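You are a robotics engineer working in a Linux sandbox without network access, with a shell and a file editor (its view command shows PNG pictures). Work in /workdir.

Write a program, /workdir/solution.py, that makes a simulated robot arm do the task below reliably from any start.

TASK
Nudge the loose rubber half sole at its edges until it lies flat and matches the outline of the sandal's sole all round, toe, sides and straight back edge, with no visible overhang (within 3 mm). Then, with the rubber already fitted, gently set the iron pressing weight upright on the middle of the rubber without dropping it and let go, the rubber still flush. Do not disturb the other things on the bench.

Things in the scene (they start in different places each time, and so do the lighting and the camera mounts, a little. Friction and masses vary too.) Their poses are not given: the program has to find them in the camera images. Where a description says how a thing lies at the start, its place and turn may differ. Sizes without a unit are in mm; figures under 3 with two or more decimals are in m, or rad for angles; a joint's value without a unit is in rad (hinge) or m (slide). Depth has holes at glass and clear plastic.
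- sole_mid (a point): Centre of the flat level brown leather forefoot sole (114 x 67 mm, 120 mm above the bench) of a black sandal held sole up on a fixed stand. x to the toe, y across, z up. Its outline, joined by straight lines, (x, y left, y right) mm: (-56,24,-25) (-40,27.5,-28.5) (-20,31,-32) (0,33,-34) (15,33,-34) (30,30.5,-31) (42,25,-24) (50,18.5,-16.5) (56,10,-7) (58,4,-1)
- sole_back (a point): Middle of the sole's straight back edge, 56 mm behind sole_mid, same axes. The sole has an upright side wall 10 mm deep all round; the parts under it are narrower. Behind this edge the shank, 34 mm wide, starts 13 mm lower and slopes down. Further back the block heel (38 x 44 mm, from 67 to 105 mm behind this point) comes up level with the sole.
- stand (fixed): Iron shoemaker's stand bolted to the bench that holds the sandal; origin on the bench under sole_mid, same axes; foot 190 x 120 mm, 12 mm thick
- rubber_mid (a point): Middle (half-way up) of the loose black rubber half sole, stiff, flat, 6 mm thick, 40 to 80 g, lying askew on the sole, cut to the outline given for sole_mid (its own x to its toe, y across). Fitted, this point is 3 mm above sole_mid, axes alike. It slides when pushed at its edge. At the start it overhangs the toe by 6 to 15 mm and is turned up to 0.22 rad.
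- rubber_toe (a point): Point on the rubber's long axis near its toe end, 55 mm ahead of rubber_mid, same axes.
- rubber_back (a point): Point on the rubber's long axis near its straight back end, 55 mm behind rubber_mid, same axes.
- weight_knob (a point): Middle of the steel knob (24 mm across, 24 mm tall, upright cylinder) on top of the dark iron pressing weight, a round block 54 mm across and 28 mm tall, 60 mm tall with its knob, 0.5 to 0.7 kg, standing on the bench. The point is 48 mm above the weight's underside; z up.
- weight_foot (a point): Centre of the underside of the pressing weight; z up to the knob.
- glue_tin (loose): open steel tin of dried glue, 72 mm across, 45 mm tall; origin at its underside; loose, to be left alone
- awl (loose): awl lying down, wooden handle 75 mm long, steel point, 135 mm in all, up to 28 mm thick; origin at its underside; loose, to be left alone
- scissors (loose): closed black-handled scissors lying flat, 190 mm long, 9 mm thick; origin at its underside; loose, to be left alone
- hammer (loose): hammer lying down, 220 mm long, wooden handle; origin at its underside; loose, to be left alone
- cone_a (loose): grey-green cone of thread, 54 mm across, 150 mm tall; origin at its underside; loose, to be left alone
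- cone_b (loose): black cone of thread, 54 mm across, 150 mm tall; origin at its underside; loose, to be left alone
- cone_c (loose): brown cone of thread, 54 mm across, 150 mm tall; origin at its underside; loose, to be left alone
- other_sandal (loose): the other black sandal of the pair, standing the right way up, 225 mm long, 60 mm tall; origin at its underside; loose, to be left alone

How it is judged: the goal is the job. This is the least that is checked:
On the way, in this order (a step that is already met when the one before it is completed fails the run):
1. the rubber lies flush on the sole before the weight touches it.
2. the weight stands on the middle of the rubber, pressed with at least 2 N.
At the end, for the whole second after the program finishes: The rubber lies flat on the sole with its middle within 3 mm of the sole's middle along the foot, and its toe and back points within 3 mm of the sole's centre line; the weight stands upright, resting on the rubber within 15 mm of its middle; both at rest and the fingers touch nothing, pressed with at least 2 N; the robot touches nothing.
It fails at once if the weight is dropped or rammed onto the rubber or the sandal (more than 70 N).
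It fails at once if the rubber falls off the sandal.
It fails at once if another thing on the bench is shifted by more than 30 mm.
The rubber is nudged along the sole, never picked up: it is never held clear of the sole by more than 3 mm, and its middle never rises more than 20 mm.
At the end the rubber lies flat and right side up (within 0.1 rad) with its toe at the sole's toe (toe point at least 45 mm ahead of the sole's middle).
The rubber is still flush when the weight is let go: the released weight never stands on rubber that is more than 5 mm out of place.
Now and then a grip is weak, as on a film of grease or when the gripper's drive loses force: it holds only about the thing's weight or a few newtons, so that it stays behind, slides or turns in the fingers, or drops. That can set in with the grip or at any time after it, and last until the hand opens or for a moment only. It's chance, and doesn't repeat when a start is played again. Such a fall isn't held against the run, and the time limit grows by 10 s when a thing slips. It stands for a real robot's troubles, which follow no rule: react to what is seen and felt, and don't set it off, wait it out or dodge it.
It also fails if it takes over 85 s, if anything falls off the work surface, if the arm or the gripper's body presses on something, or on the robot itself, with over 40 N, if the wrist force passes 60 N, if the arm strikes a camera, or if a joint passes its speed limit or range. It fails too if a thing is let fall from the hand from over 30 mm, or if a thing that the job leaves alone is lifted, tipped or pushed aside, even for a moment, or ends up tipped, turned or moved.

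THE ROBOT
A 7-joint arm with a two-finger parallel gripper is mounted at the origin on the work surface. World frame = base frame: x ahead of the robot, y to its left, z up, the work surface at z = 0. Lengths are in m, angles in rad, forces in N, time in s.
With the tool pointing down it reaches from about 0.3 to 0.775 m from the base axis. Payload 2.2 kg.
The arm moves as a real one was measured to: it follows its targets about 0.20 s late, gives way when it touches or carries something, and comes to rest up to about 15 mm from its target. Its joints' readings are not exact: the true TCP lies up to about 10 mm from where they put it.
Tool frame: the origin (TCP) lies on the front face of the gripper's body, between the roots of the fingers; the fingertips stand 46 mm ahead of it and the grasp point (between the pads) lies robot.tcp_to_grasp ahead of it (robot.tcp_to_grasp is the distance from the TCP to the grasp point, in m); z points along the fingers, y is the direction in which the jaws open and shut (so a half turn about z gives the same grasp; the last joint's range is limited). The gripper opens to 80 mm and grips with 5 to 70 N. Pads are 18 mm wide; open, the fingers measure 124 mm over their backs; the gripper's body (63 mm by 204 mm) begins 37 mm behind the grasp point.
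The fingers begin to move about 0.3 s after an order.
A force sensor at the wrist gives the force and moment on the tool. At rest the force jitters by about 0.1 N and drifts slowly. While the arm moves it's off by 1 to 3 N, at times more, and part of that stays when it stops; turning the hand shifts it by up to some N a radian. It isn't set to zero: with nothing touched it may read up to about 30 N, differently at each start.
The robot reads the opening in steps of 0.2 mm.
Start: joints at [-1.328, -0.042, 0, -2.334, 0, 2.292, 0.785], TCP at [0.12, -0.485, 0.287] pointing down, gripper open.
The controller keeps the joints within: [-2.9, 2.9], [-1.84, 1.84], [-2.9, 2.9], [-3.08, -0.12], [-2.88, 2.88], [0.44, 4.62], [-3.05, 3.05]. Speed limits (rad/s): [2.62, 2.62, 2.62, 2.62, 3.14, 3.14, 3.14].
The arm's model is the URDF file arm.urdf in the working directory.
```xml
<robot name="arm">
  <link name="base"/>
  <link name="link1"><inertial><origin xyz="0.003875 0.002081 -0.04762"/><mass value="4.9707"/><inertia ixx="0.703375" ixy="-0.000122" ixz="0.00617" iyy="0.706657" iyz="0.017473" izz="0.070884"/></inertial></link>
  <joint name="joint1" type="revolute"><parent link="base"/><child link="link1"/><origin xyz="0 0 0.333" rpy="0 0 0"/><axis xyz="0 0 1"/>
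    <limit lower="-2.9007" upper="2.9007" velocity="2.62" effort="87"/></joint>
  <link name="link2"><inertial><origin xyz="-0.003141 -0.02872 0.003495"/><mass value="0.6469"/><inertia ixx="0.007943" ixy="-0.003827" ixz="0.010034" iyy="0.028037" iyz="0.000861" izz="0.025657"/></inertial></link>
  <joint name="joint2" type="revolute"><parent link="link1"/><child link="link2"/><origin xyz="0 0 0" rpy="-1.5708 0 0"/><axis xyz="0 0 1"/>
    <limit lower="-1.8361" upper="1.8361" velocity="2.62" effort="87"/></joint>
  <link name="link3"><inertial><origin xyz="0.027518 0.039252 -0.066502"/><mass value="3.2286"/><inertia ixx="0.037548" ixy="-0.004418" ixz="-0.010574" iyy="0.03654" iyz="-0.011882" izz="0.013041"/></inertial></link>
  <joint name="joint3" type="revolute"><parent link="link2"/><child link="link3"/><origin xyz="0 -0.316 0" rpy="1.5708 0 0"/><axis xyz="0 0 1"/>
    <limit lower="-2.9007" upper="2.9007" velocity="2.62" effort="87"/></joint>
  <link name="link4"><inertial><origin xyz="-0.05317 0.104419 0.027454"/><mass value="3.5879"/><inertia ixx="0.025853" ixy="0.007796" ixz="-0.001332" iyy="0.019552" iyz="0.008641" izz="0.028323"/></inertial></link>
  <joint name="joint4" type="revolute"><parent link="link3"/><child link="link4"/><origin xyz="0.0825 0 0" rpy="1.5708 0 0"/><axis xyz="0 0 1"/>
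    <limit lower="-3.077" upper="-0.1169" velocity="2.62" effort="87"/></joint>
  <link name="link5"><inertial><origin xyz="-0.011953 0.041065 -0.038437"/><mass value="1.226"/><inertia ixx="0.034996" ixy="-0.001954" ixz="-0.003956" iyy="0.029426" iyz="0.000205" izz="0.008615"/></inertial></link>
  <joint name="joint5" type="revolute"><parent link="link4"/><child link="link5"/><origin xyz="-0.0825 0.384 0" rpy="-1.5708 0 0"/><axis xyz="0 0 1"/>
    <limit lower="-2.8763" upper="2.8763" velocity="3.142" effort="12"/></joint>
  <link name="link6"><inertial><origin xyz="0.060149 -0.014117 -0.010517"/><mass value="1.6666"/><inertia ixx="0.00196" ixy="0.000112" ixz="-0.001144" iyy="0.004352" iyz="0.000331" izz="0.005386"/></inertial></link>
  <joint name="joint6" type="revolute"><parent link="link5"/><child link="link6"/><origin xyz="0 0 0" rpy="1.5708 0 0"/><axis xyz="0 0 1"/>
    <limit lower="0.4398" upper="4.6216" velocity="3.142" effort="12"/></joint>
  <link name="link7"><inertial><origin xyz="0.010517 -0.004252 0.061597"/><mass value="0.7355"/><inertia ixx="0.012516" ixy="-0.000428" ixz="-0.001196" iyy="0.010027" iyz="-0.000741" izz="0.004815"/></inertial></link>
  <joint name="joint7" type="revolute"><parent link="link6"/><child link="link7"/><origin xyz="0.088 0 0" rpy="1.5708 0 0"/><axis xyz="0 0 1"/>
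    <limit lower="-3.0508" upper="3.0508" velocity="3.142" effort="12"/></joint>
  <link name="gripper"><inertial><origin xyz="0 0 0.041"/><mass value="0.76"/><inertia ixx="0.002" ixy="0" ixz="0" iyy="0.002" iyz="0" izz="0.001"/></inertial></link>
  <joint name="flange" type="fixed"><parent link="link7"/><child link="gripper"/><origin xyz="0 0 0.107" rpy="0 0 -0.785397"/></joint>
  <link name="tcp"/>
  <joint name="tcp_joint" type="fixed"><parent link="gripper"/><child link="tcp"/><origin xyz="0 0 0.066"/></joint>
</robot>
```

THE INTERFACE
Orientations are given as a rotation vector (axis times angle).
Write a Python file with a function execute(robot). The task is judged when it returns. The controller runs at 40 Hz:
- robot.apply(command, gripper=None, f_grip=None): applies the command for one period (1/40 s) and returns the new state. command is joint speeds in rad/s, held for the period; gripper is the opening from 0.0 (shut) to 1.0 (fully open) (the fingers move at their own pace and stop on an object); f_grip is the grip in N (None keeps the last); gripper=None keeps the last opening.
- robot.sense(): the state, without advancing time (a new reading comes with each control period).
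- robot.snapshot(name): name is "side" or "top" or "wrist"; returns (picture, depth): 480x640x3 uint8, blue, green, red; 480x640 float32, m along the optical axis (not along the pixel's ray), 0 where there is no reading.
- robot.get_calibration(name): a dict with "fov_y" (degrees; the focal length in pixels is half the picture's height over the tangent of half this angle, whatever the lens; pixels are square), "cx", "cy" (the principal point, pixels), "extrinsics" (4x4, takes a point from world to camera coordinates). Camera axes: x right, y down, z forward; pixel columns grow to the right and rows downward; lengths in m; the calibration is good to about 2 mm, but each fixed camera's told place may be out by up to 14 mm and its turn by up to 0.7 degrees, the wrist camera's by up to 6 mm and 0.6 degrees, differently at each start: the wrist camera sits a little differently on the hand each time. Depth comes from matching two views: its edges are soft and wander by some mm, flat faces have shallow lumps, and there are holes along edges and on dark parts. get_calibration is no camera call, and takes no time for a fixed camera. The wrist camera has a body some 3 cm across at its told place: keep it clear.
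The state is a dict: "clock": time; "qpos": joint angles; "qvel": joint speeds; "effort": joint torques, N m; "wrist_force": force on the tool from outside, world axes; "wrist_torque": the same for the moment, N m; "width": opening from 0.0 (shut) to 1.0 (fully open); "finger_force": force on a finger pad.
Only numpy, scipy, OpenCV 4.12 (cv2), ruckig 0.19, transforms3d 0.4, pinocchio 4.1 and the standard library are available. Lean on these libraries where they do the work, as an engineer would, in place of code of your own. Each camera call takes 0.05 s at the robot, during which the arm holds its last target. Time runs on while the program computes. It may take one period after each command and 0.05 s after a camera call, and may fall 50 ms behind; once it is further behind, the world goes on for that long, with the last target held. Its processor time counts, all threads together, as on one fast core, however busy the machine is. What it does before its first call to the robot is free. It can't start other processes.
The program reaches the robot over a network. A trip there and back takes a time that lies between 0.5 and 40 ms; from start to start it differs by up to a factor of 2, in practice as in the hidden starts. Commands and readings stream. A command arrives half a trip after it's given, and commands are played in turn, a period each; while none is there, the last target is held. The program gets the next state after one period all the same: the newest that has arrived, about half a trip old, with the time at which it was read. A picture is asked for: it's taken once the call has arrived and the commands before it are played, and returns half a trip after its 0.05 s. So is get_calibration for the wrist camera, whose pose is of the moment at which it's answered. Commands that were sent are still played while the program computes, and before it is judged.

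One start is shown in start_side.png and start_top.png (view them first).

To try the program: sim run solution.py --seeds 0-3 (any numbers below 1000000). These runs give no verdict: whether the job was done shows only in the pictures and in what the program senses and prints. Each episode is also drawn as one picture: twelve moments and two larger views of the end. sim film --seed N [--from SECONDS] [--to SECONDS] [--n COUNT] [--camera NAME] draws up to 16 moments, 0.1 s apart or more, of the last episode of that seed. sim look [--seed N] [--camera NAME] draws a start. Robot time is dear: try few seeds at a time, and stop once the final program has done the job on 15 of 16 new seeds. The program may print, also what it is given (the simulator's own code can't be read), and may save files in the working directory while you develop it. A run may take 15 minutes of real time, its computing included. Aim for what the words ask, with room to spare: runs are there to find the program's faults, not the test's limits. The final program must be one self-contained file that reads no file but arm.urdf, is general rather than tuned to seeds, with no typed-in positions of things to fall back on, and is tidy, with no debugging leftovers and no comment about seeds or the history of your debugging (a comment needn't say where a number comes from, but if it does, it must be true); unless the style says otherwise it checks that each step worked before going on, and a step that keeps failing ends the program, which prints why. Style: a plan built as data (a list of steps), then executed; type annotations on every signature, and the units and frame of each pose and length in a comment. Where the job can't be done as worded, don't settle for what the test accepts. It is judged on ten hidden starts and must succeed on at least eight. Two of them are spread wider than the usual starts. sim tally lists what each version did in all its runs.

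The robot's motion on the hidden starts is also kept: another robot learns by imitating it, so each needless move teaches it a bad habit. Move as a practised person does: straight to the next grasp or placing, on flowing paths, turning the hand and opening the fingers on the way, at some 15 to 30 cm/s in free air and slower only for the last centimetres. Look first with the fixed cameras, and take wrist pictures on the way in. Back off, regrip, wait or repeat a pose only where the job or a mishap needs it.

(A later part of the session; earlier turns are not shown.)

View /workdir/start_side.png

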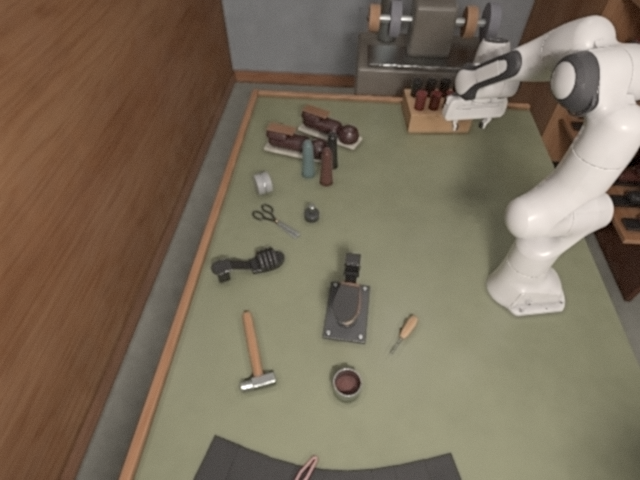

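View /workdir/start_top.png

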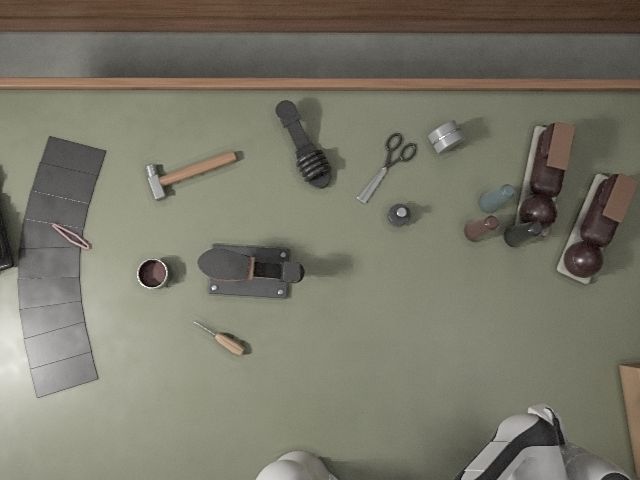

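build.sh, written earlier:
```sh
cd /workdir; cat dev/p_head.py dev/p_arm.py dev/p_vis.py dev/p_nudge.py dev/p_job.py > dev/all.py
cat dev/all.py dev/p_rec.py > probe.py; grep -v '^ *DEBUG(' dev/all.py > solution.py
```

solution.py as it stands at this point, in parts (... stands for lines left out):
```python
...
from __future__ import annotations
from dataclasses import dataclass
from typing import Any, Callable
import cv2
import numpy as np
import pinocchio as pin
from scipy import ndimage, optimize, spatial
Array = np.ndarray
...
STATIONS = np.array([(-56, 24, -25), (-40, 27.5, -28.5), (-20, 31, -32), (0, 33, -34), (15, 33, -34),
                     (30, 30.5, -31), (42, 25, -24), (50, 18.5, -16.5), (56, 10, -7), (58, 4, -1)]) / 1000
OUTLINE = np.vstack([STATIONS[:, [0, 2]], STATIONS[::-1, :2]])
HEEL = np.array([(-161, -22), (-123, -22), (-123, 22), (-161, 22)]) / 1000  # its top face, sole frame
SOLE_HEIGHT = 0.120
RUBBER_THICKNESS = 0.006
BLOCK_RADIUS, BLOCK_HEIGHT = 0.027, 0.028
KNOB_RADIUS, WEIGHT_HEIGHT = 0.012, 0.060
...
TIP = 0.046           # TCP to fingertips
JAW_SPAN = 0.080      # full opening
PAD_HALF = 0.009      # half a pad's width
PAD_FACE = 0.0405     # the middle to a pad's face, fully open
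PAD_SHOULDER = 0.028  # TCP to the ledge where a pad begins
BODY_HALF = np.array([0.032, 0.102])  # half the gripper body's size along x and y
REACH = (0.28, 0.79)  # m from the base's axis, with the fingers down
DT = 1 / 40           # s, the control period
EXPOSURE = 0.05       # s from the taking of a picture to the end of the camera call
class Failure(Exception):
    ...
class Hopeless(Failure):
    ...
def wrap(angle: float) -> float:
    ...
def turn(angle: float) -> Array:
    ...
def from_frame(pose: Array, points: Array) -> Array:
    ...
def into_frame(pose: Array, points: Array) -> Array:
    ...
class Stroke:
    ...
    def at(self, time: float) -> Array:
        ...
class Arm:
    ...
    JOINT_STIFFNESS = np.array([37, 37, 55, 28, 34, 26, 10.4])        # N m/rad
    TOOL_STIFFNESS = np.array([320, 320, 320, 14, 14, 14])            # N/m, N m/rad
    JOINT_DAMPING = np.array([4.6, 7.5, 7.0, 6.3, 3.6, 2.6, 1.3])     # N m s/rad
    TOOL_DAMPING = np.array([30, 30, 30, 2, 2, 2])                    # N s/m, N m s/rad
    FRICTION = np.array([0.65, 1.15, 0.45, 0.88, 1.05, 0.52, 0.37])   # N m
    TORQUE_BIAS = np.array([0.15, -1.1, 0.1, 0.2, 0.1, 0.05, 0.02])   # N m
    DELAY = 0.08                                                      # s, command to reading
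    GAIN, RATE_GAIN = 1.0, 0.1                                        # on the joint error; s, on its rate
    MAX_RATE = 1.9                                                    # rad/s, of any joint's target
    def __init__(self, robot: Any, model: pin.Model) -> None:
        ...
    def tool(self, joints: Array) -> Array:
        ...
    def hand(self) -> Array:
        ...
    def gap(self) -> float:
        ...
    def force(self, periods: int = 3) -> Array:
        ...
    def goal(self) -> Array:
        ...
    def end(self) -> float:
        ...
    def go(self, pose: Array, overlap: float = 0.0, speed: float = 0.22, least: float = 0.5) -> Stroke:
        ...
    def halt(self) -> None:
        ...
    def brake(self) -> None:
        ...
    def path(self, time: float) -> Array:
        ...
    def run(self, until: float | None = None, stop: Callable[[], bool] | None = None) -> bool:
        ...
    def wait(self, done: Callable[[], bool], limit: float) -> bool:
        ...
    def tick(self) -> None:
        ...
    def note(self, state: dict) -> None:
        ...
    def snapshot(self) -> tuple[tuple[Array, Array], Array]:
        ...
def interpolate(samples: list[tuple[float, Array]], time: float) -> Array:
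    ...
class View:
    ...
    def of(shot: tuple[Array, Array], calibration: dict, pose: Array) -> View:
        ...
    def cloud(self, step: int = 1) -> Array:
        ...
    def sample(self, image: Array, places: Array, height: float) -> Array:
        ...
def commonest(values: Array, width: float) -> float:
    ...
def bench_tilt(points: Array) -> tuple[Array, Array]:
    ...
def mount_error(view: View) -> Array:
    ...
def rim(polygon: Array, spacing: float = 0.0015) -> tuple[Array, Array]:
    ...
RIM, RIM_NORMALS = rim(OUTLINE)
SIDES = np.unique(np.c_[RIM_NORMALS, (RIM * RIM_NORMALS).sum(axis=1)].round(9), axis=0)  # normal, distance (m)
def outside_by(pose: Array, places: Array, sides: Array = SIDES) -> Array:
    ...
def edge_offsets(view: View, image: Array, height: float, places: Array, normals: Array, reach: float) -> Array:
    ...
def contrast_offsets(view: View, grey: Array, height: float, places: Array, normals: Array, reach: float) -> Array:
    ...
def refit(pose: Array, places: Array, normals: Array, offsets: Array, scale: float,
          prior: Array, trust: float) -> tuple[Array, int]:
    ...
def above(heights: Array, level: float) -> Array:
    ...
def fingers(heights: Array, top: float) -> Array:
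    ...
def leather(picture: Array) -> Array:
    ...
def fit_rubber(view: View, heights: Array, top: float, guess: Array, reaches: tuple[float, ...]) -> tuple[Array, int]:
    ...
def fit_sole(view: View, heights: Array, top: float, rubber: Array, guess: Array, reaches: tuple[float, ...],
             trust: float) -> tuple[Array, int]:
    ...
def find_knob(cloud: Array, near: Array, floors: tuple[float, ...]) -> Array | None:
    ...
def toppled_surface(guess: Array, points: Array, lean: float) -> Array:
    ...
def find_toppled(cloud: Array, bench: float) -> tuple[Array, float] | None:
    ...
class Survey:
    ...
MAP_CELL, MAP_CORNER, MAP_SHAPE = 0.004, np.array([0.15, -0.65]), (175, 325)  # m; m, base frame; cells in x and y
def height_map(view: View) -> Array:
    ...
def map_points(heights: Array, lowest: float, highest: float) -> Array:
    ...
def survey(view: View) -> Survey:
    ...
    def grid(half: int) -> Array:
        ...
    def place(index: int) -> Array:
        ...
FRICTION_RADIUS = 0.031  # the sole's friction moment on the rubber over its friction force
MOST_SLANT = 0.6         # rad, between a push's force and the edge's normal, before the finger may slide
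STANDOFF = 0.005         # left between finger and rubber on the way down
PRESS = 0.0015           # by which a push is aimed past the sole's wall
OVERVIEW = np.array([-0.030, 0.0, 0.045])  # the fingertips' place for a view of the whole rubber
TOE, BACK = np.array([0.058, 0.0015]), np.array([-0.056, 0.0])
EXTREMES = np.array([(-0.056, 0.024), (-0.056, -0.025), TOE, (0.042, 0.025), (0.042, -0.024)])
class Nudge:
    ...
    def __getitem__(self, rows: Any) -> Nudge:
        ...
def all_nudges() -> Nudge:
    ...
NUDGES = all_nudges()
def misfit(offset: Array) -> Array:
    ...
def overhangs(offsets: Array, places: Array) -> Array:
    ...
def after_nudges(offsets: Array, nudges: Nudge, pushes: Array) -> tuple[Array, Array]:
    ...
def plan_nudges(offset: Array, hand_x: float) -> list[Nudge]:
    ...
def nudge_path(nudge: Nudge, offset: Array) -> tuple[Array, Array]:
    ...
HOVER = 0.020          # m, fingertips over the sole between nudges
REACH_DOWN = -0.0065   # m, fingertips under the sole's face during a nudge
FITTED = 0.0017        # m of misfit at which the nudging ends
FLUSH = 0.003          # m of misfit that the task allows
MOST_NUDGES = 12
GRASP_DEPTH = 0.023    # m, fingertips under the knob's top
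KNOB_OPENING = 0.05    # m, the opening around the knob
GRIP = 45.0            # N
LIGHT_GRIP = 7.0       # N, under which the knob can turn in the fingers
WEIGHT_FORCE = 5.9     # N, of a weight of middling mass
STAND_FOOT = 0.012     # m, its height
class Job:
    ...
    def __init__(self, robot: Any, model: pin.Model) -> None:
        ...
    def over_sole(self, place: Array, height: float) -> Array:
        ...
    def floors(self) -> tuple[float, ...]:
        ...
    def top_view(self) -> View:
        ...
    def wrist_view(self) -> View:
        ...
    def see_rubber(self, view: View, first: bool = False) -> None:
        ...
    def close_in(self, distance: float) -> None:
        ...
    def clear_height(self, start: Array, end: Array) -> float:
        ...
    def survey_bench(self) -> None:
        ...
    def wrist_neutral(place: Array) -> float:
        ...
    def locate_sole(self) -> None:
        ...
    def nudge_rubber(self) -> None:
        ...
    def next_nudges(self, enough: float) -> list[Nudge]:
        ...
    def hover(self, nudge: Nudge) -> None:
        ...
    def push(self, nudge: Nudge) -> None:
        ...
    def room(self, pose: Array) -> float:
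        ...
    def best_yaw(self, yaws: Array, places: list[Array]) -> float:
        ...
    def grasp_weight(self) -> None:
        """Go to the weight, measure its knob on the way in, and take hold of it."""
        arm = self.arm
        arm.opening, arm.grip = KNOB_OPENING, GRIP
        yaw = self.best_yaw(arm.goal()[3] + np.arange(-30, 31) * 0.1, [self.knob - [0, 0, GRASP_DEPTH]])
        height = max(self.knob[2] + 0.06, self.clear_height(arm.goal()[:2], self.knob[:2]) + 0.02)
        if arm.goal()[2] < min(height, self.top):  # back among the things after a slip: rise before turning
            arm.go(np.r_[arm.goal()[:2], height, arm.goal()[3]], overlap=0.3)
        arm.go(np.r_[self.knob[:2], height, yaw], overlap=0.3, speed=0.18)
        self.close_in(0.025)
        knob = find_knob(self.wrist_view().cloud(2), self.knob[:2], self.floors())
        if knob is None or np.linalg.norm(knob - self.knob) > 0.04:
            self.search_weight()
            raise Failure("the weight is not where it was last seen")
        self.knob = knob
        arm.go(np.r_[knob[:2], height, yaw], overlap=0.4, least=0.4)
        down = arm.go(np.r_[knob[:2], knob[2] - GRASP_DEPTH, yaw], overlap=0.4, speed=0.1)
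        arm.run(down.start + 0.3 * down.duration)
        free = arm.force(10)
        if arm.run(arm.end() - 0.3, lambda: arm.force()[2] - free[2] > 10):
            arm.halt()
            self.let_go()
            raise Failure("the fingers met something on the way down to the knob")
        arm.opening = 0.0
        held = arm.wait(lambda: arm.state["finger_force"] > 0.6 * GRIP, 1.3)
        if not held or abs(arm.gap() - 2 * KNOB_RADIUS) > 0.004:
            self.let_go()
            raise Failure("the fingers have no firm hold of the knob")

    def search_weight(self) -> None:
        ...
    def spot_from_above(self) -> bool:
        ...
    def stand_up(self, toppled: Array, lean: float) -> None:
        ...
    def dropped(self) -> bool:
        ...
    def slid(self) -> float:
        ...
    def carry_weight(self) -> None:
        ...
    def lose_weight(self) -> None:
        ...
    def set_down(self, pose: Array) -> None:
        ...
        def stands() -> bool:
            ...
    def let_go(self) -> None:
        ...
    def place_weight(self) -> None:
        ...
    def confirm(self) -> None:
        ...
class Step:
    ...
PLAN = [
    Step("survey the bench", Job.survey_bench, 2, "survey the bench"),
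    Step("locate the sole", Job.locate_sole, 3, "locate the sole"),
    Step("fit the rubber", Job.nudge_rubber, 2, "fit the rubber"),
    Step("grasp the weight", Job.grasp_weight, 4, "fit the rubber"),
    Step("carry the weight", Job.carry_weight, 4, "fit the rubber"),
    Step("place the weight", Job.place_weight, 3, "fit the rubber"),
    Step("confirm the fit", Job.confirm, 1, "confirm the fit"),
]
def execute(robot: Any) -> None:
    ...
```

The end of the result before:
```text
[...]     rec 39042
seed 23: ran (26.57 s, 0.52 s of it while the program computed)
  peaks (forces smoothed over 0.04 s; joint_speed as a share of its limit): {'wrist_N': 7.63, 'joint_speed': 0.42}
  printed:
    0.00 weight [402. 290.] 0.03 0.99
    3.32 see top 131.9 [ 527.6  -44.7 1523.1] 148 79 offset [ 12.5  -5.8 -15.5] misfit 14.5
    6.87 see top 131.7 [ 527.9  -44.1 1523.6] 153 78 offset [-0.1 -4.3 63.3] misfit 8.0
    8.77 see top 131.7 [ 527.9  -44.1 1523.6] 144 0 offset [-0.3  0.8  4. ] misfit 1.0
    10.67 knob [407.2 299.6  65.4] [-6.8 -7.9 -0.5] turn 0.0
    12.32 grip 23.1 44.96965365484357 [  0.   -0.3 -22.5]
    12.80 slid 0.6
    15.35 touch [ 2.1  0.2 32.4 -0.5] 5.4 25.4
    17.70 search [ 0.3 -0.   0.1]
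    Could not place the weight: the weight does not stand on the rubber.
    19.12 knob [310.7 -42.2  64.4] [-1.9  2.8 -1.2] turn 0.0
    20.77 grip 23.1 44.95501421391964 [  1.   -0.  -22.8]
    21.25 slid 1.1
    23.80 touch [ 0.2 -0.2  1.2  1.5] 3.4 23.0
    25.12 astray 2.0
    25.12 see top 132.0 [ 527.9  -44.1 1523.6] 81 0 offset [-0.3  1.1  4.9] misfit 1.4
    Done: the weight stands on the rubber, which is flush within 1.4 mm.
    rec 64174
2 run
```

```bash
cd /workdir; python3 - <<'E'
s=open('dev/p_job.py').read()
a='''        arm.go(np.r_[knob[:2], height, yaw], overlap=0.4, least=0.4)
'''
assert a in s
s=s.replace(a,a+'''        if not arm.wait(lambda: arm.gap() > KNOB_OPENING - 0.015, 1.5):
            raise Failure("the fingers do not open")
''')
open('dev/p_job.py','w').write(s)
E
sh dev/build.sh; grep -n -e DEBUG -e '_L' -e seed solution.py; awk 'length>120' solution.py; sed -n 296,470p solution.py; sim run solution.py --seeds 100-107
```

```text
270:        return cv2.remap(image, pixels, None, cv2.INTER_LINEAR, borderValue=np.nan)
    """How far the open fingers appear from where they are, in a tool-frame wrist view (m, tool frame)."""
    points = view.cloud()[view.depth.shape[0] // 2:].reshape(-1, 3)
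    points = points[(np.abs(points[:, 0]) < 0.025) & (np.abs(points[:, 2] - 0.037) < 0.019)]
    corners = []
    for side in (-1, 1):
        finger = points[points[:, 1] * side > 0]
        front = commonest(finger[:, 0], 0.001)
        finger = finger[finger[:, 0] < front - 0.0025]
        inner = commonest(finger[:, 1], 0.001)
        ledge = finger[np.abs((finger[:, 1] - inner) * side - 0.0045) < 0.0025]
        corners.append([front, inner, commonest(ledge[:, 2], 0.001)])
    error = np.mean(corners, axis=0) - [PAD_HALF, 0, PAD_SHOULDER]
    if abs(corners[1][1] - corners[0][1] - JAW_SPAN) > 0.004 or np.abs(error).max() > 0.012:
        raise Failure("the wrist camera does not show the fingers where they should be")
    return error


def rim(polygon: Array, spacing: float = 0.0015) -> tuple[Array, Array]:
    """Evenly spread points on an anticlockwise polygon, and the outward normal at each."""
    points, normals = [], []
    for start, side in zip(polygon, np.roll(polygon, -1, axis=0) - polygon):
        length = np.linalg.norm(side)
        count = round(length / spacing)
        points.append(start + np.outer((np.arange(count) + 0.5) / count, side))
        normals.append(np.tile([side[1] / length, -side[0] / length], (count, 1)))
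    return np.vstack(points), np.vstack(normals)


RIM, RIM_NORMALS = rim(OUTLINE)
SIDES = np.unique(np.c_[RIM_NORMALS, (RIM * RIM_NORMALS).sum(axis=1)].round(9), axis=0)  # normal, distance (m)


def outside_by(pose: Array, places: Array, sides: Array = SIDES) -> Array:
    """How far places (x, y) lie outside the outline at a flat pose; negative inside."""
    return (into_frame(pose, places) @ sides[:, :2].T - sides[:, 2]).max(axis=-1)


def edge_offsets(view: View, image: Array, height: float, places: Array, normals: Array, reach: float) -> Array:
    """How far along each normal the image last falls through zero, within `reach`; NaN if it does not."""
    steps = np.linspace(-reach, reach, 41)
    values = view.sample(image, places[:, None] + steps[:, None] * normals[:, None], height)
    falls = (values[:, :-1] > 0) & (values[:, 1:] <= 0)
    last = falls.shape[1] - 1 - np.argmax(falls[:, ::-1], axis=1)
    inner, outer = values[np.arange(len(values)), last], values[np.arange(len(values)), last + 1]
    share = inner / np.where(falls.any(axis=1), inner - outer, np.nan)
    return steps[last] + share * (steps[1] - steps[0])


def contrast_offsets(view: View, grey: Array, height: float, places: Array, normals: Array, reach: float) -> Array:
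    """How far along each normal the first marked change of brightness lies, within `reach`; NaN if none does."""
    steps = np.linspace(-reach, reach, 41)
    values = view.sample(grey, places[:, None] + steps[:, None] * normals[:, None], height)
    slopes = np.nan_to_num(np.abs(values[:, 4:] - values[:, :-4]))
    strongest = slopes.max(axis=1, keepdims=True)
    peaks = (slopes[:, 1:-1] >= slopes[:, :-2]) & (slopes[:, 1:-1] > slopes[:, 2:])
    peaks &= slopes[:, 1:-1] > np.maximum(0.5 * strongest, 3.0)
    return np.where(peaks.any(axis=1), steps[3:-3][np.argmax(peaks, axis=1)], np.nan)


def refit(pose: Array, places: Array, normals: Array, offsets: Array, scale: float,
          prior: Array, trust: float) -> tuple[Array, int]:
    """Move a flat pose onto edges measured along normals, drawn to `prior` as by `trust` edge points.

    Also returns how many of the edge points agree with it to within `scale`.
    """
    seen = np.isfinite(offsets)
    arms, normals, offsets = places[seen] - pose[:2], normals[seen], offsets[seen]
    rows = np.c_[normals, arms[:, 0] * normals[:, 1] - arms[:, 1] * normals[:, 0]]
    pull = trust * np.diag([1, 1, 0.08 ** 2])
    change, weights = np.zeros(3), np.ones(len(offsets))
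    for _ in range(5):
        change = np.linalg.solve(rows.T * weights @ rows + pull, rows.T * weights @ offsets + pull @ (prior - pose))
        weights = 1 / (1 + ((offsets - rows @ change) / scale) ** 2)
    return pose + change, int((weights > 0.5).sum())


def above(heights: Array, level: float) -> Array:
    """An image that is positive where a height image is over a level, with its holes bridged."""
    signs = np.nan_to_num(np.sign(heights - level)).astype(np.float32)
    return cv2.GaussianBlur(signs, (0, 0), 2.0) + 0.02 * cv2.blur(signs, (25, 25))


def fingers(heights: Array, top: float) -> Array:
    """A mask of whatever stands over the rubber's top, with a border."""
    return cv2.dilate((heights > top + 0.006).astype(np.uint8), np.ones((15, 15))) > 0


def leather(picture: Array) -> Array:
    """An image that is positive where the picture is brown, in light or shade."""
    _, green, red = cv2.split(cv2.GaussianBlur(picture, (3, 3), 0).astype(np.float32))
    return (red - green) / (red + green + 20) - 0.075


def fit_rubber(view: View, heights: Array, top: float, guess: Array, reaches: tuple[float, ...]) -> tuple[Array, int]:
    """The rubber's flat pose (base frame) from the edge of its top face, and the edge points that agree."""
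    face = above(heights, top - RUBBER_THICKNESS / 2)
    face[fingers(heights, top)] = np.nan
    pose = guess
    for reach in reaches:
        places, normals = from_frame(pose, RIM), RIM_NORMALS @ turn(pose[2]).T
        # Where the camera faces the rubber's wall, the edge in the image is half-way down that wall.
        facing = np.maximum(((view.pose[:2, 3] - places) * normals).sum(axis=1), 0) / (view.pose[2, 3] - top)
        offsets = edge_offsets(view, face, top, places, normals, reach) - facing * RUBBER_THICKNESS / 2
        pose, by_depth = refit(pose, places, normals, offsets, reach / 5, pose, 0.1)
    # Depth edges wander, so finish on the picture's own edges, where depth also shows one.
    grey = cv2.GaussianBlur(cv2.cvtColor(view.picture, cv2.COLOR_BGR2GRAY).astype(np.float32), (0, 0), 0.7)
    in_sight = np.isfinite(offsets)
    for reach in (0.002, 0.0012, 0.001):
        places, normals = from_frame(pose, RIM), RIM_NORMALS @ turn(pose[2]).T
        offsets = np.where(in_sight, contrast_offsets(view, grey, top, places, normals, reach), np.nan)
        pose, by_picture = refit(pose, places, normals, offsets, reach / 5, guess, 0.02)
    return pose, max(by_depth, by_picture)


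def fit_sole(view: View, heights: Array, top: float, rubber: Array, guess: Array, reaches: tuple[float, ...],
             trust: float) -> tuple[Array, int]:
    """The sole's flat pose (base frame) from the bare leather's edge, and the edge points that agree."""
    level, eye = top - RUBBER_THICKNESS, view.pose[:3, 3]
    brown = leather(view.picture)
    brown[cv2.dilate((np.abs(heights - level) < 0.008).astype(np.uint8), np.ones((19, 19))) == 0] = np.nan
    brown[fingers(heights, top)] = np.nan
    pose = guess
    for reach in reaches:
        places, normals = from_frame(pose, RIM), RIM_NORMALS @ turn(pose[2]).T
        offsets = edge_offsets(view, brown, level, places, normals, reach)
        edges = places + np.nan_to_num(offsets)[:, None] * normals
        sighted = edges + (eye[:2] - edges) * RUBBER_THICKNESS / (eye[2] - level)  # at the rubber's top
        hidden = np.minimum(outside_by(rubber, sighted), outside_by(rubber, edges)) < 0.0006
        wall_shows = ((eye[:2] - places) * normals).sum(axis=1) > 0
        offsets[hidden | wall_shows] = np.nan
        pose, agreeing = refit(pose, places, normals, offsets, reach / 5, guess, trust)
    return pose, agreeing


def find_knob(cloud: Array, near: Array, floors: tuple[float, ...]) -> Array | None:
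    """Middle of the knob's top (base frame) of the upright weight nearest a place (x, y), on one of the floors (z)."""
    points, found = cloud.reshape(-1, 3), []
    for floor in floors:
        mask = cv2.morphologyEx((np.abs(cloud[..., 2] - floor - WEIGHT_HEIGHT) < 0.005).astype(np.uint8),
                                cv2.MORPH_CLOSE, np.ones((3, 3)))
        count, labels, boxes, _ = cv2.connectedComponentsWithStats(mask)
        for label in np.flatnonzero(boxes[1:count, cv2.CC_STAT_AREA] > 40) + 1:
            face = cloud[labels == label]
            face = face[np.isfinite(face[:, 2])]
            height = np.median(face[:, 2])
            face = face[np.abs(face[:, 2] - height) < 0.002, :2]
            if len(face) < 30 or not 0.006 < np.linalg.norm(face.std(axis=0)) < 0.0105:
                continue
            middle = face.mean(axis=0)
            ring = points[np.abs(np.hypot(*(points[:, :2] - middle).T) - 0.020) < 0.004, 2]
            ring = ring[ring < height]  # the fingers may be overhead
            if (np.abs(ring - height + WEIGHT_HEIGHT - BLOCK_HEIGHT) < 0.004).sum() > 0.5 * len(ring) > 0:
                found.append(np.r_[middle, height])
    return min(found, key=lambda knob: np.linalg.norm(knob[:2] - near), default=None)


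def toppled_surface(guess: Array, points: Array, lean: float) -> Array:
    """Distances of points (x, y, height over the bench) from a weight on its side; see find_toppled for the pose."""
    along, across = into_frame(guess, points[:, :2]).T
    axial = along * np.cos(lean) - points[:, 2] * np.sin(lean)  # from the block's top face toward the knob
    radial = np.hypot(across, along * np.sin(lean) + points[:, 2] * np.cos(lean) - BLOCK_RADIUS)
    block = np.maximum(np.abs(axial + BLOCK_HEIGHT / 2) - BLOCK_HEIGHT / 2, radial - BLOCK_RADIUS)
    knob = np.maximum(np.abs(axial) - (WEIGHT_HEIGHT - BLOCK_HEIGHT), radial - KNOB_RADIUS)
    return np.minimum(block, knob)


def find_toppled(cloud: Array, bench: float) -> tuple[Array, float] | None:
    """A weight on its side: its flat pose (base frame) and its axis's lean, down toward the knob (rad).

    The pose's origin is where the rim of the block's top face rests; x points to the knob.
    """
    heights = cloud[..., 2] - bench
    mask = cv2.morphologyEx(((heights > 0.016) & (heights < 0.075)).astype(np.uint8), cv2.MORPH_CLOSE, np.ones((3, 3)))
    count, labels = cv2.connectedComponents(mask)
    best_miss, best = 0.002, None
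seed 100: ran (19.42 s, 0.13 s of it while the program computed)
  peaks (forces smoothed over 0.04 s; joint_speed as a share of its limit): {'wrist_N': 8.24, 'joint_speed': 0.29}
  printed:
    Done: the weight stands on the rubber, which is flush within 1.0 mm.
seed 101: ran (19.42 s, 0.26 s of it while the program computed)
  peaks (forces smoothed over 0.04 s; joint_speed as a share of its limit): {'wrist_N': 7.64, 'joint_speed': 0.4}
  printed:
    Done: the weight stands on the rubber, which is flush within 1.3 mm.
seed 102: ran (20.39 s, 0.16 s of it while the program computed)
  peaks (forces smoothed over 0.04 s; joint_speed as a share of its limit): {'wrist_N': 7.37, 'joint_speed': 0.36}
  printed:
    Done: the weight stands on the rubber, which is flush within 1.4 mm.
seed 103: ran (20.31 s, 0.15 s of it while the program computed)
  peaks (forces smoothed over 0.04 s; joint_speed as a share of its limit): {'wrist_N': 7.88, 'joint_speed': 0.39}
  printed:
    Done: the weight stands on the rubber, which is flush within 1.1 mm.
seed 104: ran (21.97 s, 0.17 s of it while the program computed)
  peaks (forces smoothed over 0.04 s; joint_speed as a share of its limit): {'wrist_N': 7.35, 'joint_speed': 0.3}
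  printed:
    Done: the weight stands on the rubber, which is flush within 1.0 mm.
seed 105: ran (19.84 s, 0.36 s of it while the program computed)
  peaks (forces smoothed over 0.04 s; joint_speed as a share of its limit): {'wrist_N': 7.23, 'joint_speed': 0.38}
  printed:
    Done: the weight stands on the rubber, which is flush within 1.1 mm.
seed 106: ran (21.12 s, 0.31 s of it while the program computed)
  peaks (forces smoothed over 0.04 s; joint_speed as a share of its limit): {'wrist_N': 7.46, 'joint_speed': 0.32}
  printed:
    Done: the weight stands on the rubber, which is flush within 1.3 mm.
seed 107: ran (21.66 s, 0.2 s of it while the program computed)
  peaks (forces smoothed over 0.04 s; joint_speed as a share of its limit): {'wrist_N': 7.21, 'joint_speed': 0.35}
  printed:
    Done: the weight stands on the rubber, which is flush within 0.8 mm.
seed 100 drawn, picture: /workdir/pics/film_48_100.png
seed 101 drawn, picture: /workdir/pics/film_48_101.png
seed 102 drawn, picture: /workdir/pics/film_48_102.png
seed 103 drawn, picture: /workdir/pics/film_48_103.png
seed 104 drawn, picture: /workdir/pics/film_48_104.png
seed 105 drawn, picture: /workdir/pics/film_48_105.png
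seed 106 drawn, picture: /workdir/pics/film_48_106.png
seed 107 drawn, picture: /workdir/pics/film_48_107.png
8 run
```

```bash
cd /workdir; sim run solution.py --seeds 108-115 | grep -v -e printed -e drawn; python3 - <<'E'
import glob,cv2,numpy as np
fs=[sorted(glob.glob('pics/film_*_%d.png'%s))[-1] for s in range(100,116)];I=[cv2.imread(f) for f in fs]
cv2.imwrite('dev/a.png',np.vstack([np.hstack([cv2.resize(i[700:1080,170:500],None,fx=1.3,fy=1.3) for i in I[r:r+4]]) for r in range(0,16,4)]))
cv2.imwrite('dev/b.png',np.vstack([np.hstack([cv2.resize(i[740:1080,600:],None,fx=.8,fy=.8) for i in I[r:r+4]]) for r in range(0,16,4)]))
E
sim tally solution.py
```

View /workdir/dev/a.png

View /workdir/dev/b.png

```text
seed 108: ran (22.13 s, 0.4 s of it while the program computed)
  peaks (forces smoothed over 0.04 s; joint_speed as a share of its limit): {'wrist_N': 7.32, 'joint_speed': 0.36}
    Done: the weight stands on the rubber, which is flush within 0.4 mm.
seed 109: ran (22.07 s, 0.39 s of it while the program computed)
  peaks (forces smoothed over 0.04 s; joint_speed as a share of its limit): {'wrist_N': 8.49, 'joint_speed': 0.49}
    Done: the weight stands on the rubber, which is flush within 1.4 mm.
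seed 110: ran (20.85 s, 0.39 s of it while the program computed)
  peaks (forces smoothed over 0.04 s; joint_speed as a share of its limit): {'wrist_N': 7.49, 'joint_speed': 0.33}
    Done: the weight stands on the rubber, which is flush within 1.0 mm.
seed 111: ran (21.49 s, 0.16 s of it while the program computed)
  peaks (forces smoothed over 0.04 s; joint_speed as a share of its limit): {'wrist_N': 7.1, 'joint_speed': 0.32}
    Done: the weight stands on the rubber, which is flush within 0.9 mm.
seed 112: ran (27.62 s, 0.24 s of it while the program computed)
  peaks (forces smoothed over 0.04 s; joint_speed as a share of its limit): {'wrist_N': 8.13, 'joint_speed': 0.43}
    Done: the weight stands on the rubber, which is flush within 2.0 mm.
seed 113: ran (22.17 s, 0.31 s of it while the program computed)
  peaks (forces smoothed over 0.04 s; joint_speed as a share of its limit): {'wrist_N': 7.62, 'joint_speed': 0.38}
    Done: the weight stands on the rubber, which is flush within 1.6 mm.
seed 114: ran (21.3 s, 0.27 s of it while the program computed)
  peaks (forces smoothed over 0.04 s; joint_speed as a share of its limit): {'wrist_N': 7.85, 'joint_speed': 0.33}
    Done: the weight stands on the rubber, which is flush within 1.2 mm.
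seed 115: ran (20.87 s, 0.37 s of it while the program computed)
  peaks (forces smoothed over 0.04 s; joint_speed as a share of its limit): {'wrist_N': 8.81, 'joint_speed': 0.37}
    Done: the weight stands on the rubber, which is flush within 0.7 mm.
8 run
versions 1-3: 12 runs
version 4, probe.py: 3 runs, on seeds 0-2; peak wrist force 9 N, highest fall 0 mm, largest shift of a thing to be left alone 0 mm
version 5, probe.py: 5 runs, on seeds 3-7; peak wrist force 9 N, highest fall 0 mm, largest shift of a thing to be left alone 0 mm
version 6, inj_a.py: 1 runs, on seeds 8; peak wrist force 7 N, highest fall 0 mm, largest shift of a thing to be left alone 0 mm
version 7, inj_b.py: 2 runs, on seeds 9-10; peak wrist force 8 N, highest fall 135 mm, largest shift of a thing to be left alone 0 mm
version 8, inj_c.py: 1 runs, on seeds 4; peak wrist force 8 N, highest fall 71 mm, largest shift of a thing to be left alone 148 mm
version 9, inj_b.py: 3 runs, on seeds 9,11-12; peak wrist force 9 N, highest fall 133 mm, largest shift of a thing to be left alone 34 mm
version 10, inj_b.py: 3 runs, on seeds 11-13; peak wrist force 9 N, highest fall 131 mm, largest shift of a thing to be left alone 0 mm
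version 11, probe.py: 6 runs, on seeds 13,20-24; peak wrist force 9 N, highest fall 0 mm, largest shift of a thing to be left alone 0 mm
version 12, inj_a.py: 1 runs, on seeds 8; peak wrist force 7 N, highest fall 0 mm, largest shift of a thing to be left alone 0 mm
version 13, inj_b.py: 1 runs, on seeds 13; peak wrist force 8 N, highest fall 131 mm, largest shift of a thing to be left alone 0 mm
version 14, inj_c.py: 2 runs, on seeds 4,23; peak wrist force 8 N, highest fall 85 mm, largest shift of a thing to be left alone 0 mm
version 15, solution.py as it stands: 16 runs, on seeds 100-115; peak wrist force 9 N, highest fall 0 mm, largest shift of a thing to be left alone 0 mm
```

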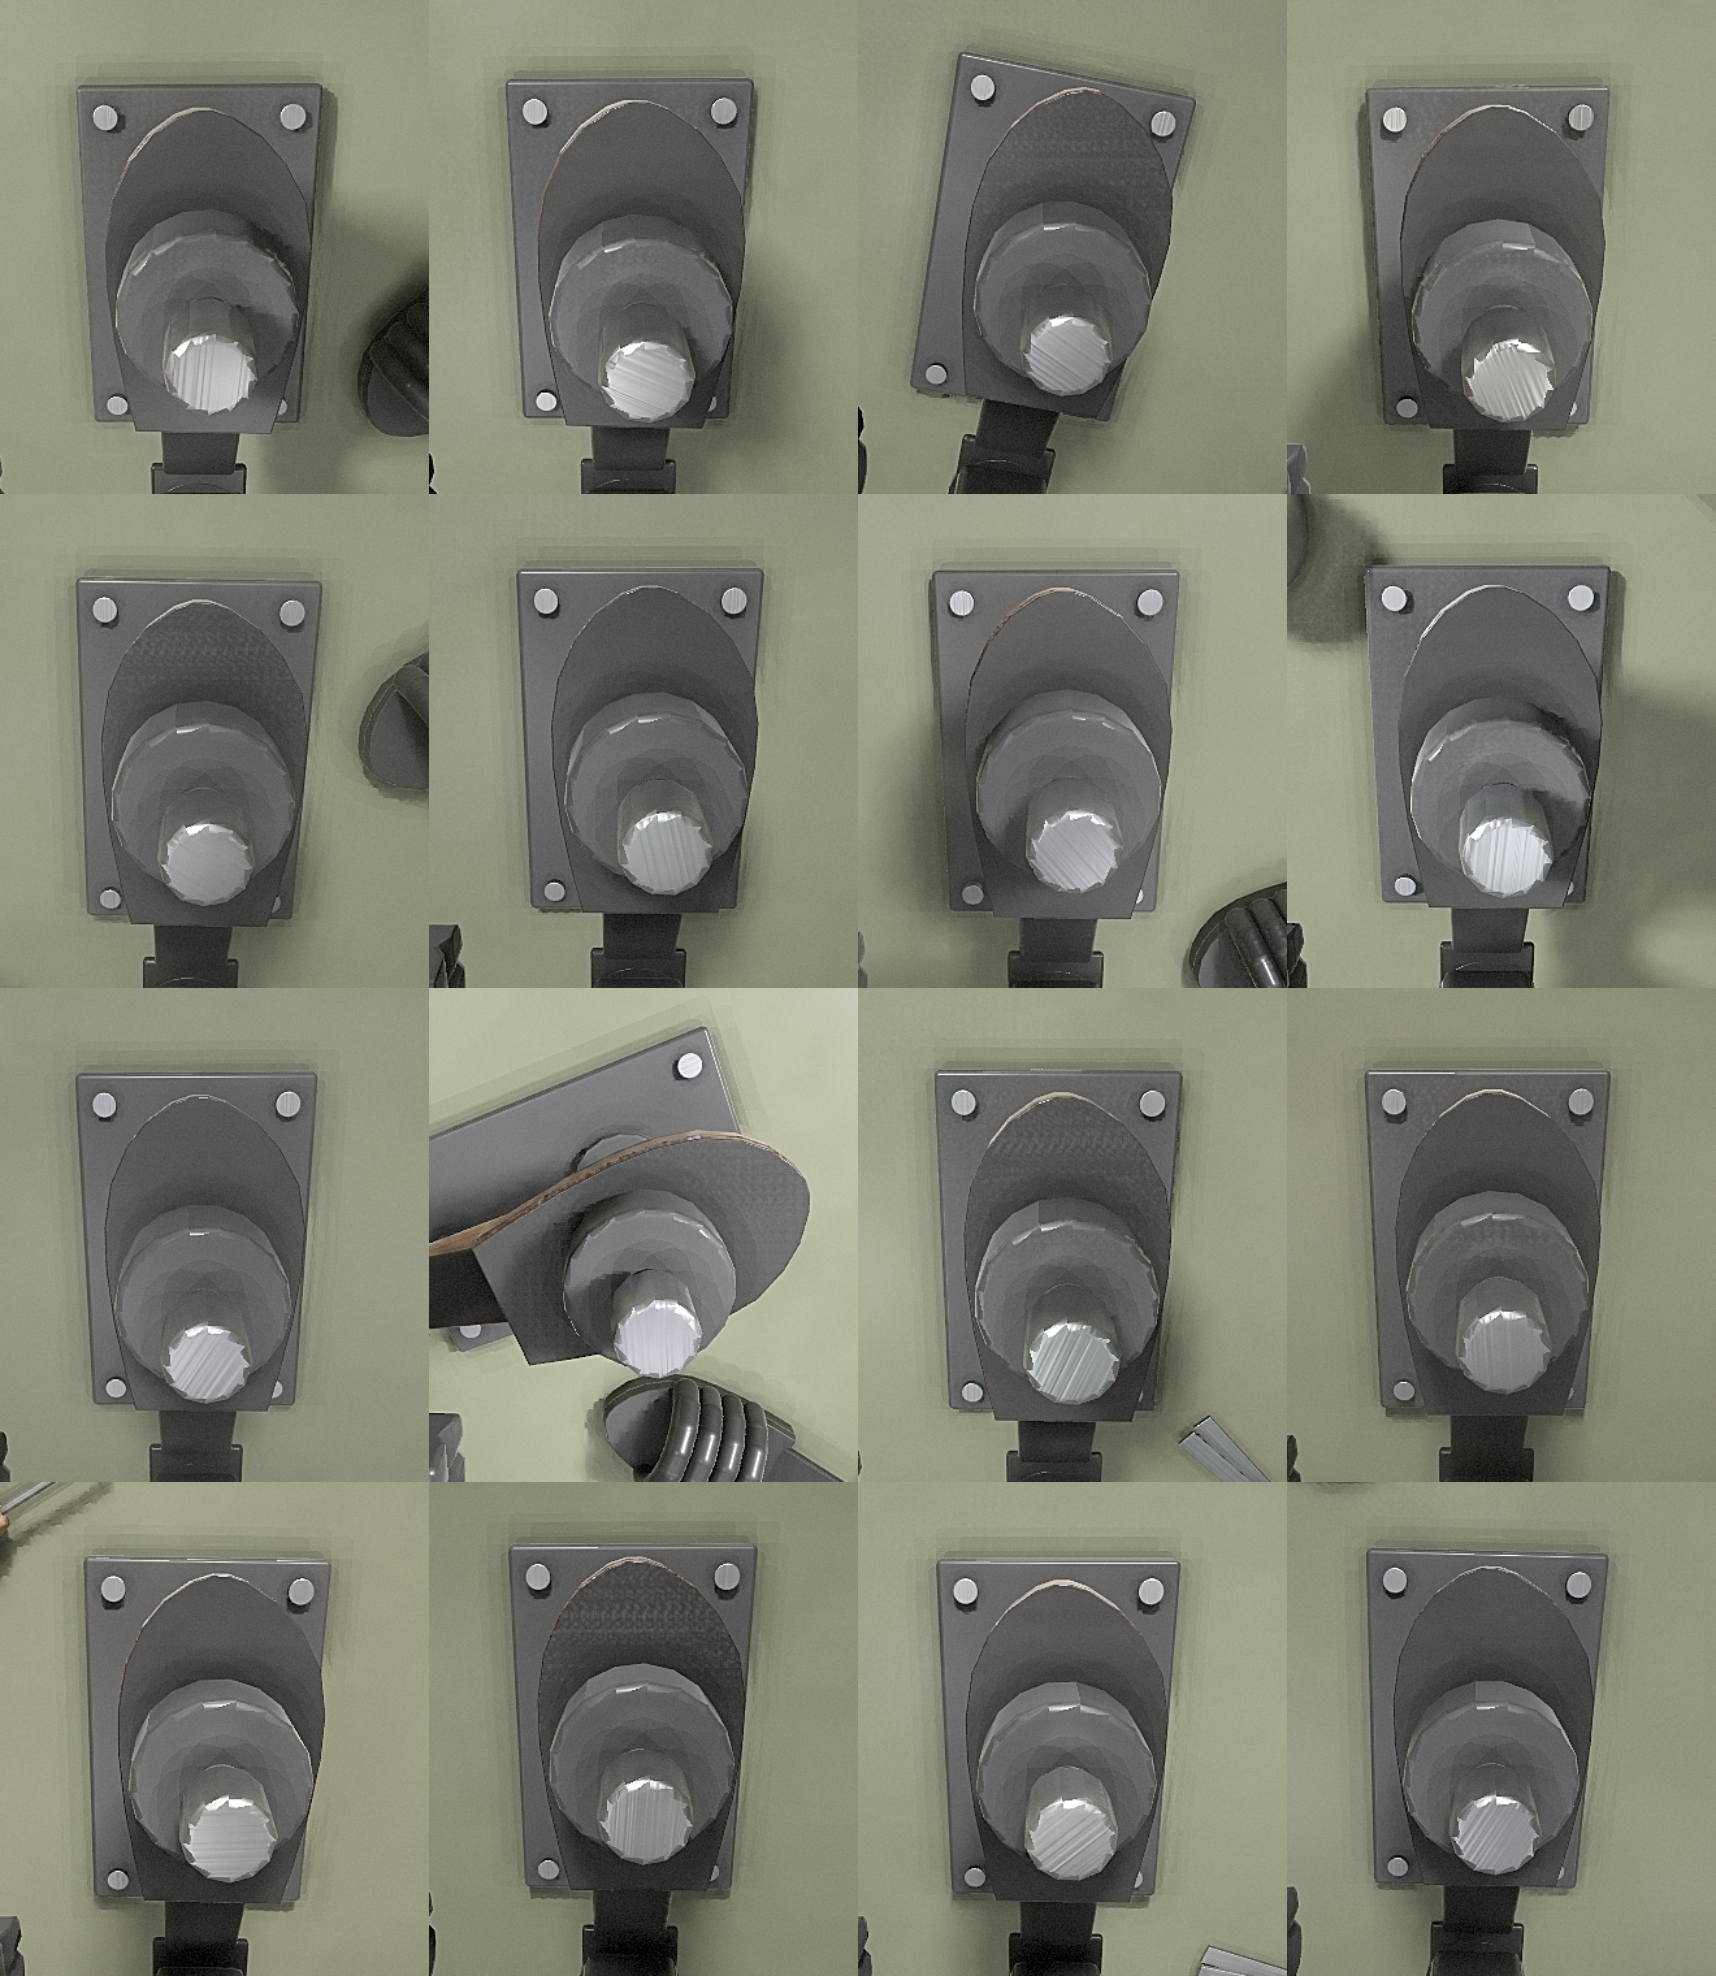

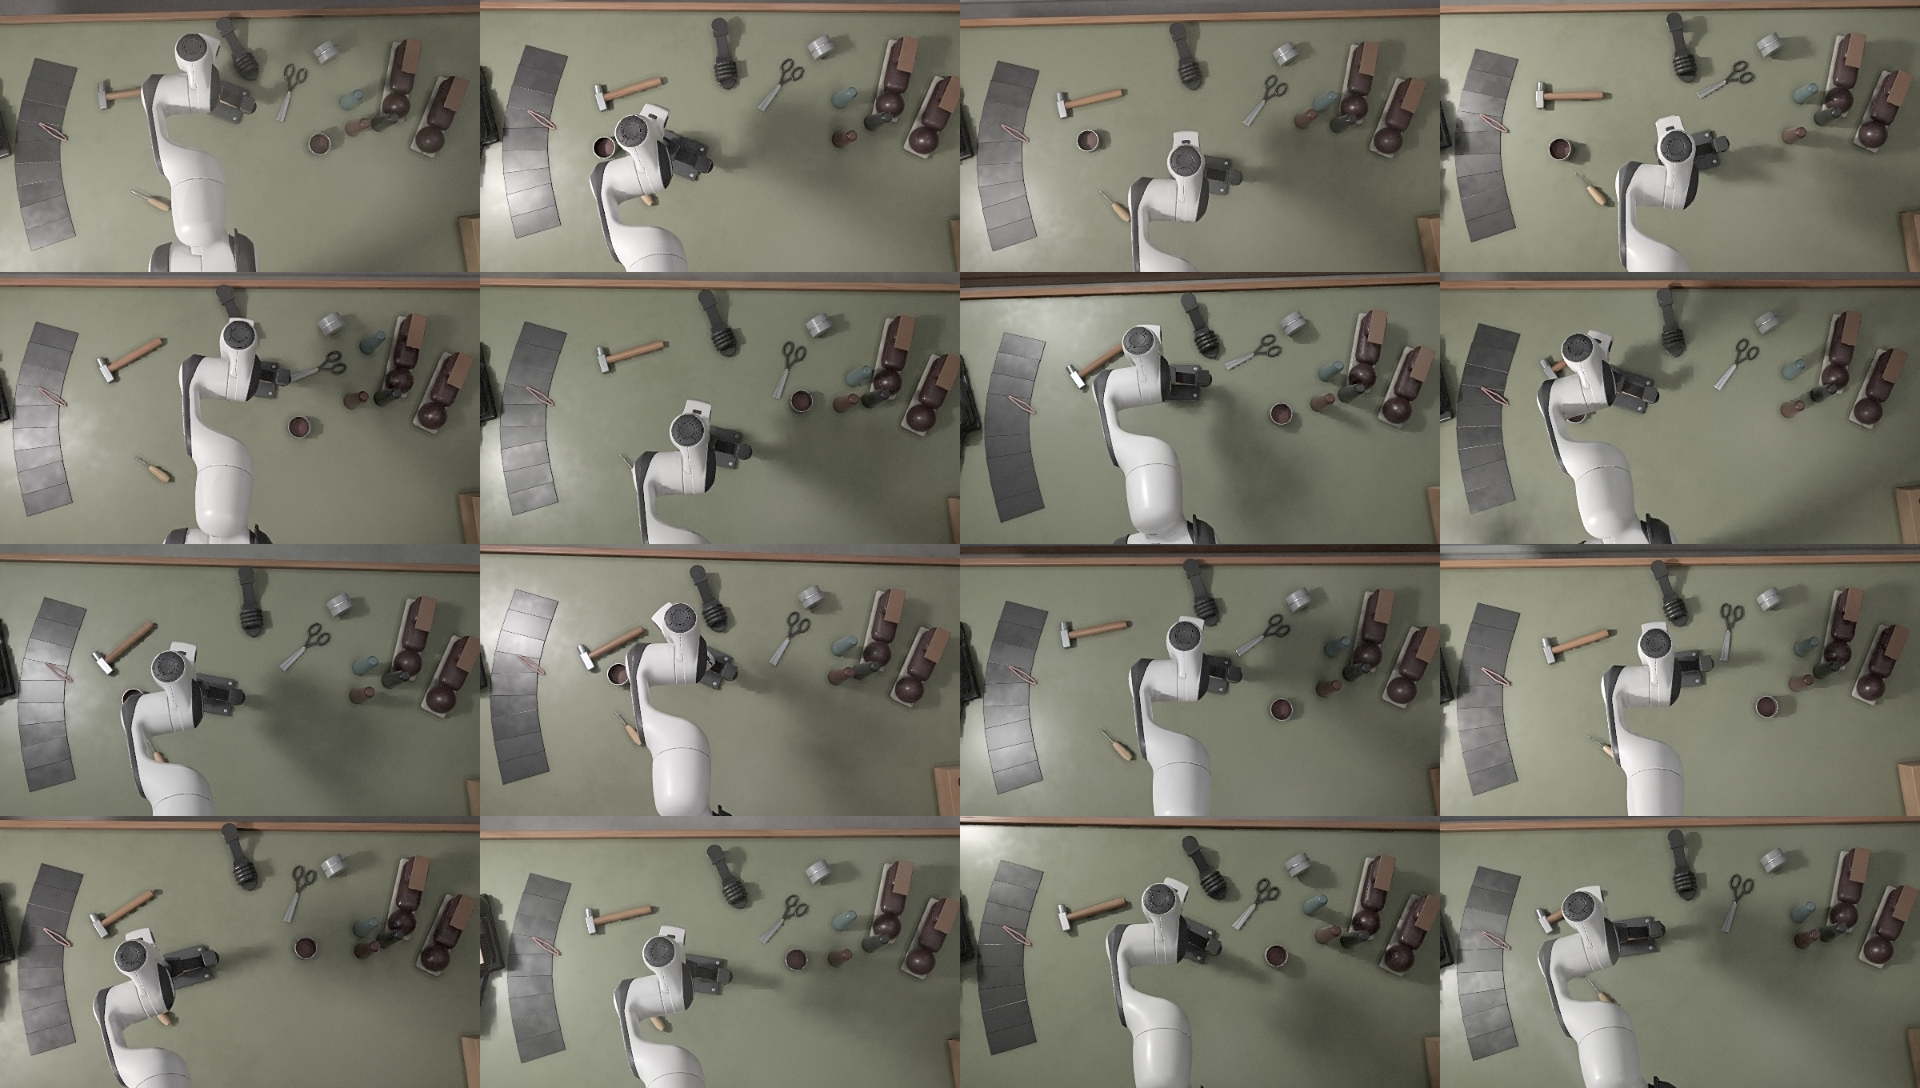

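```bash
cd /workdir; mv probe.py inj_*.py dev/; rm -f dev/*.pkl; python3 -m py_compile solution.py && ls; sim tally solution.py | tail -1
```

```text
__pycache__
arm.urdf
dev
pics
solution.py
start_side.png
start_top.png
version 15, solution.py as it stands: 16 runs, on seeds 100-115; peak wrist force 9 N, highest fall 0 mm, largest shift of a thing to be left alone 0 mm
```

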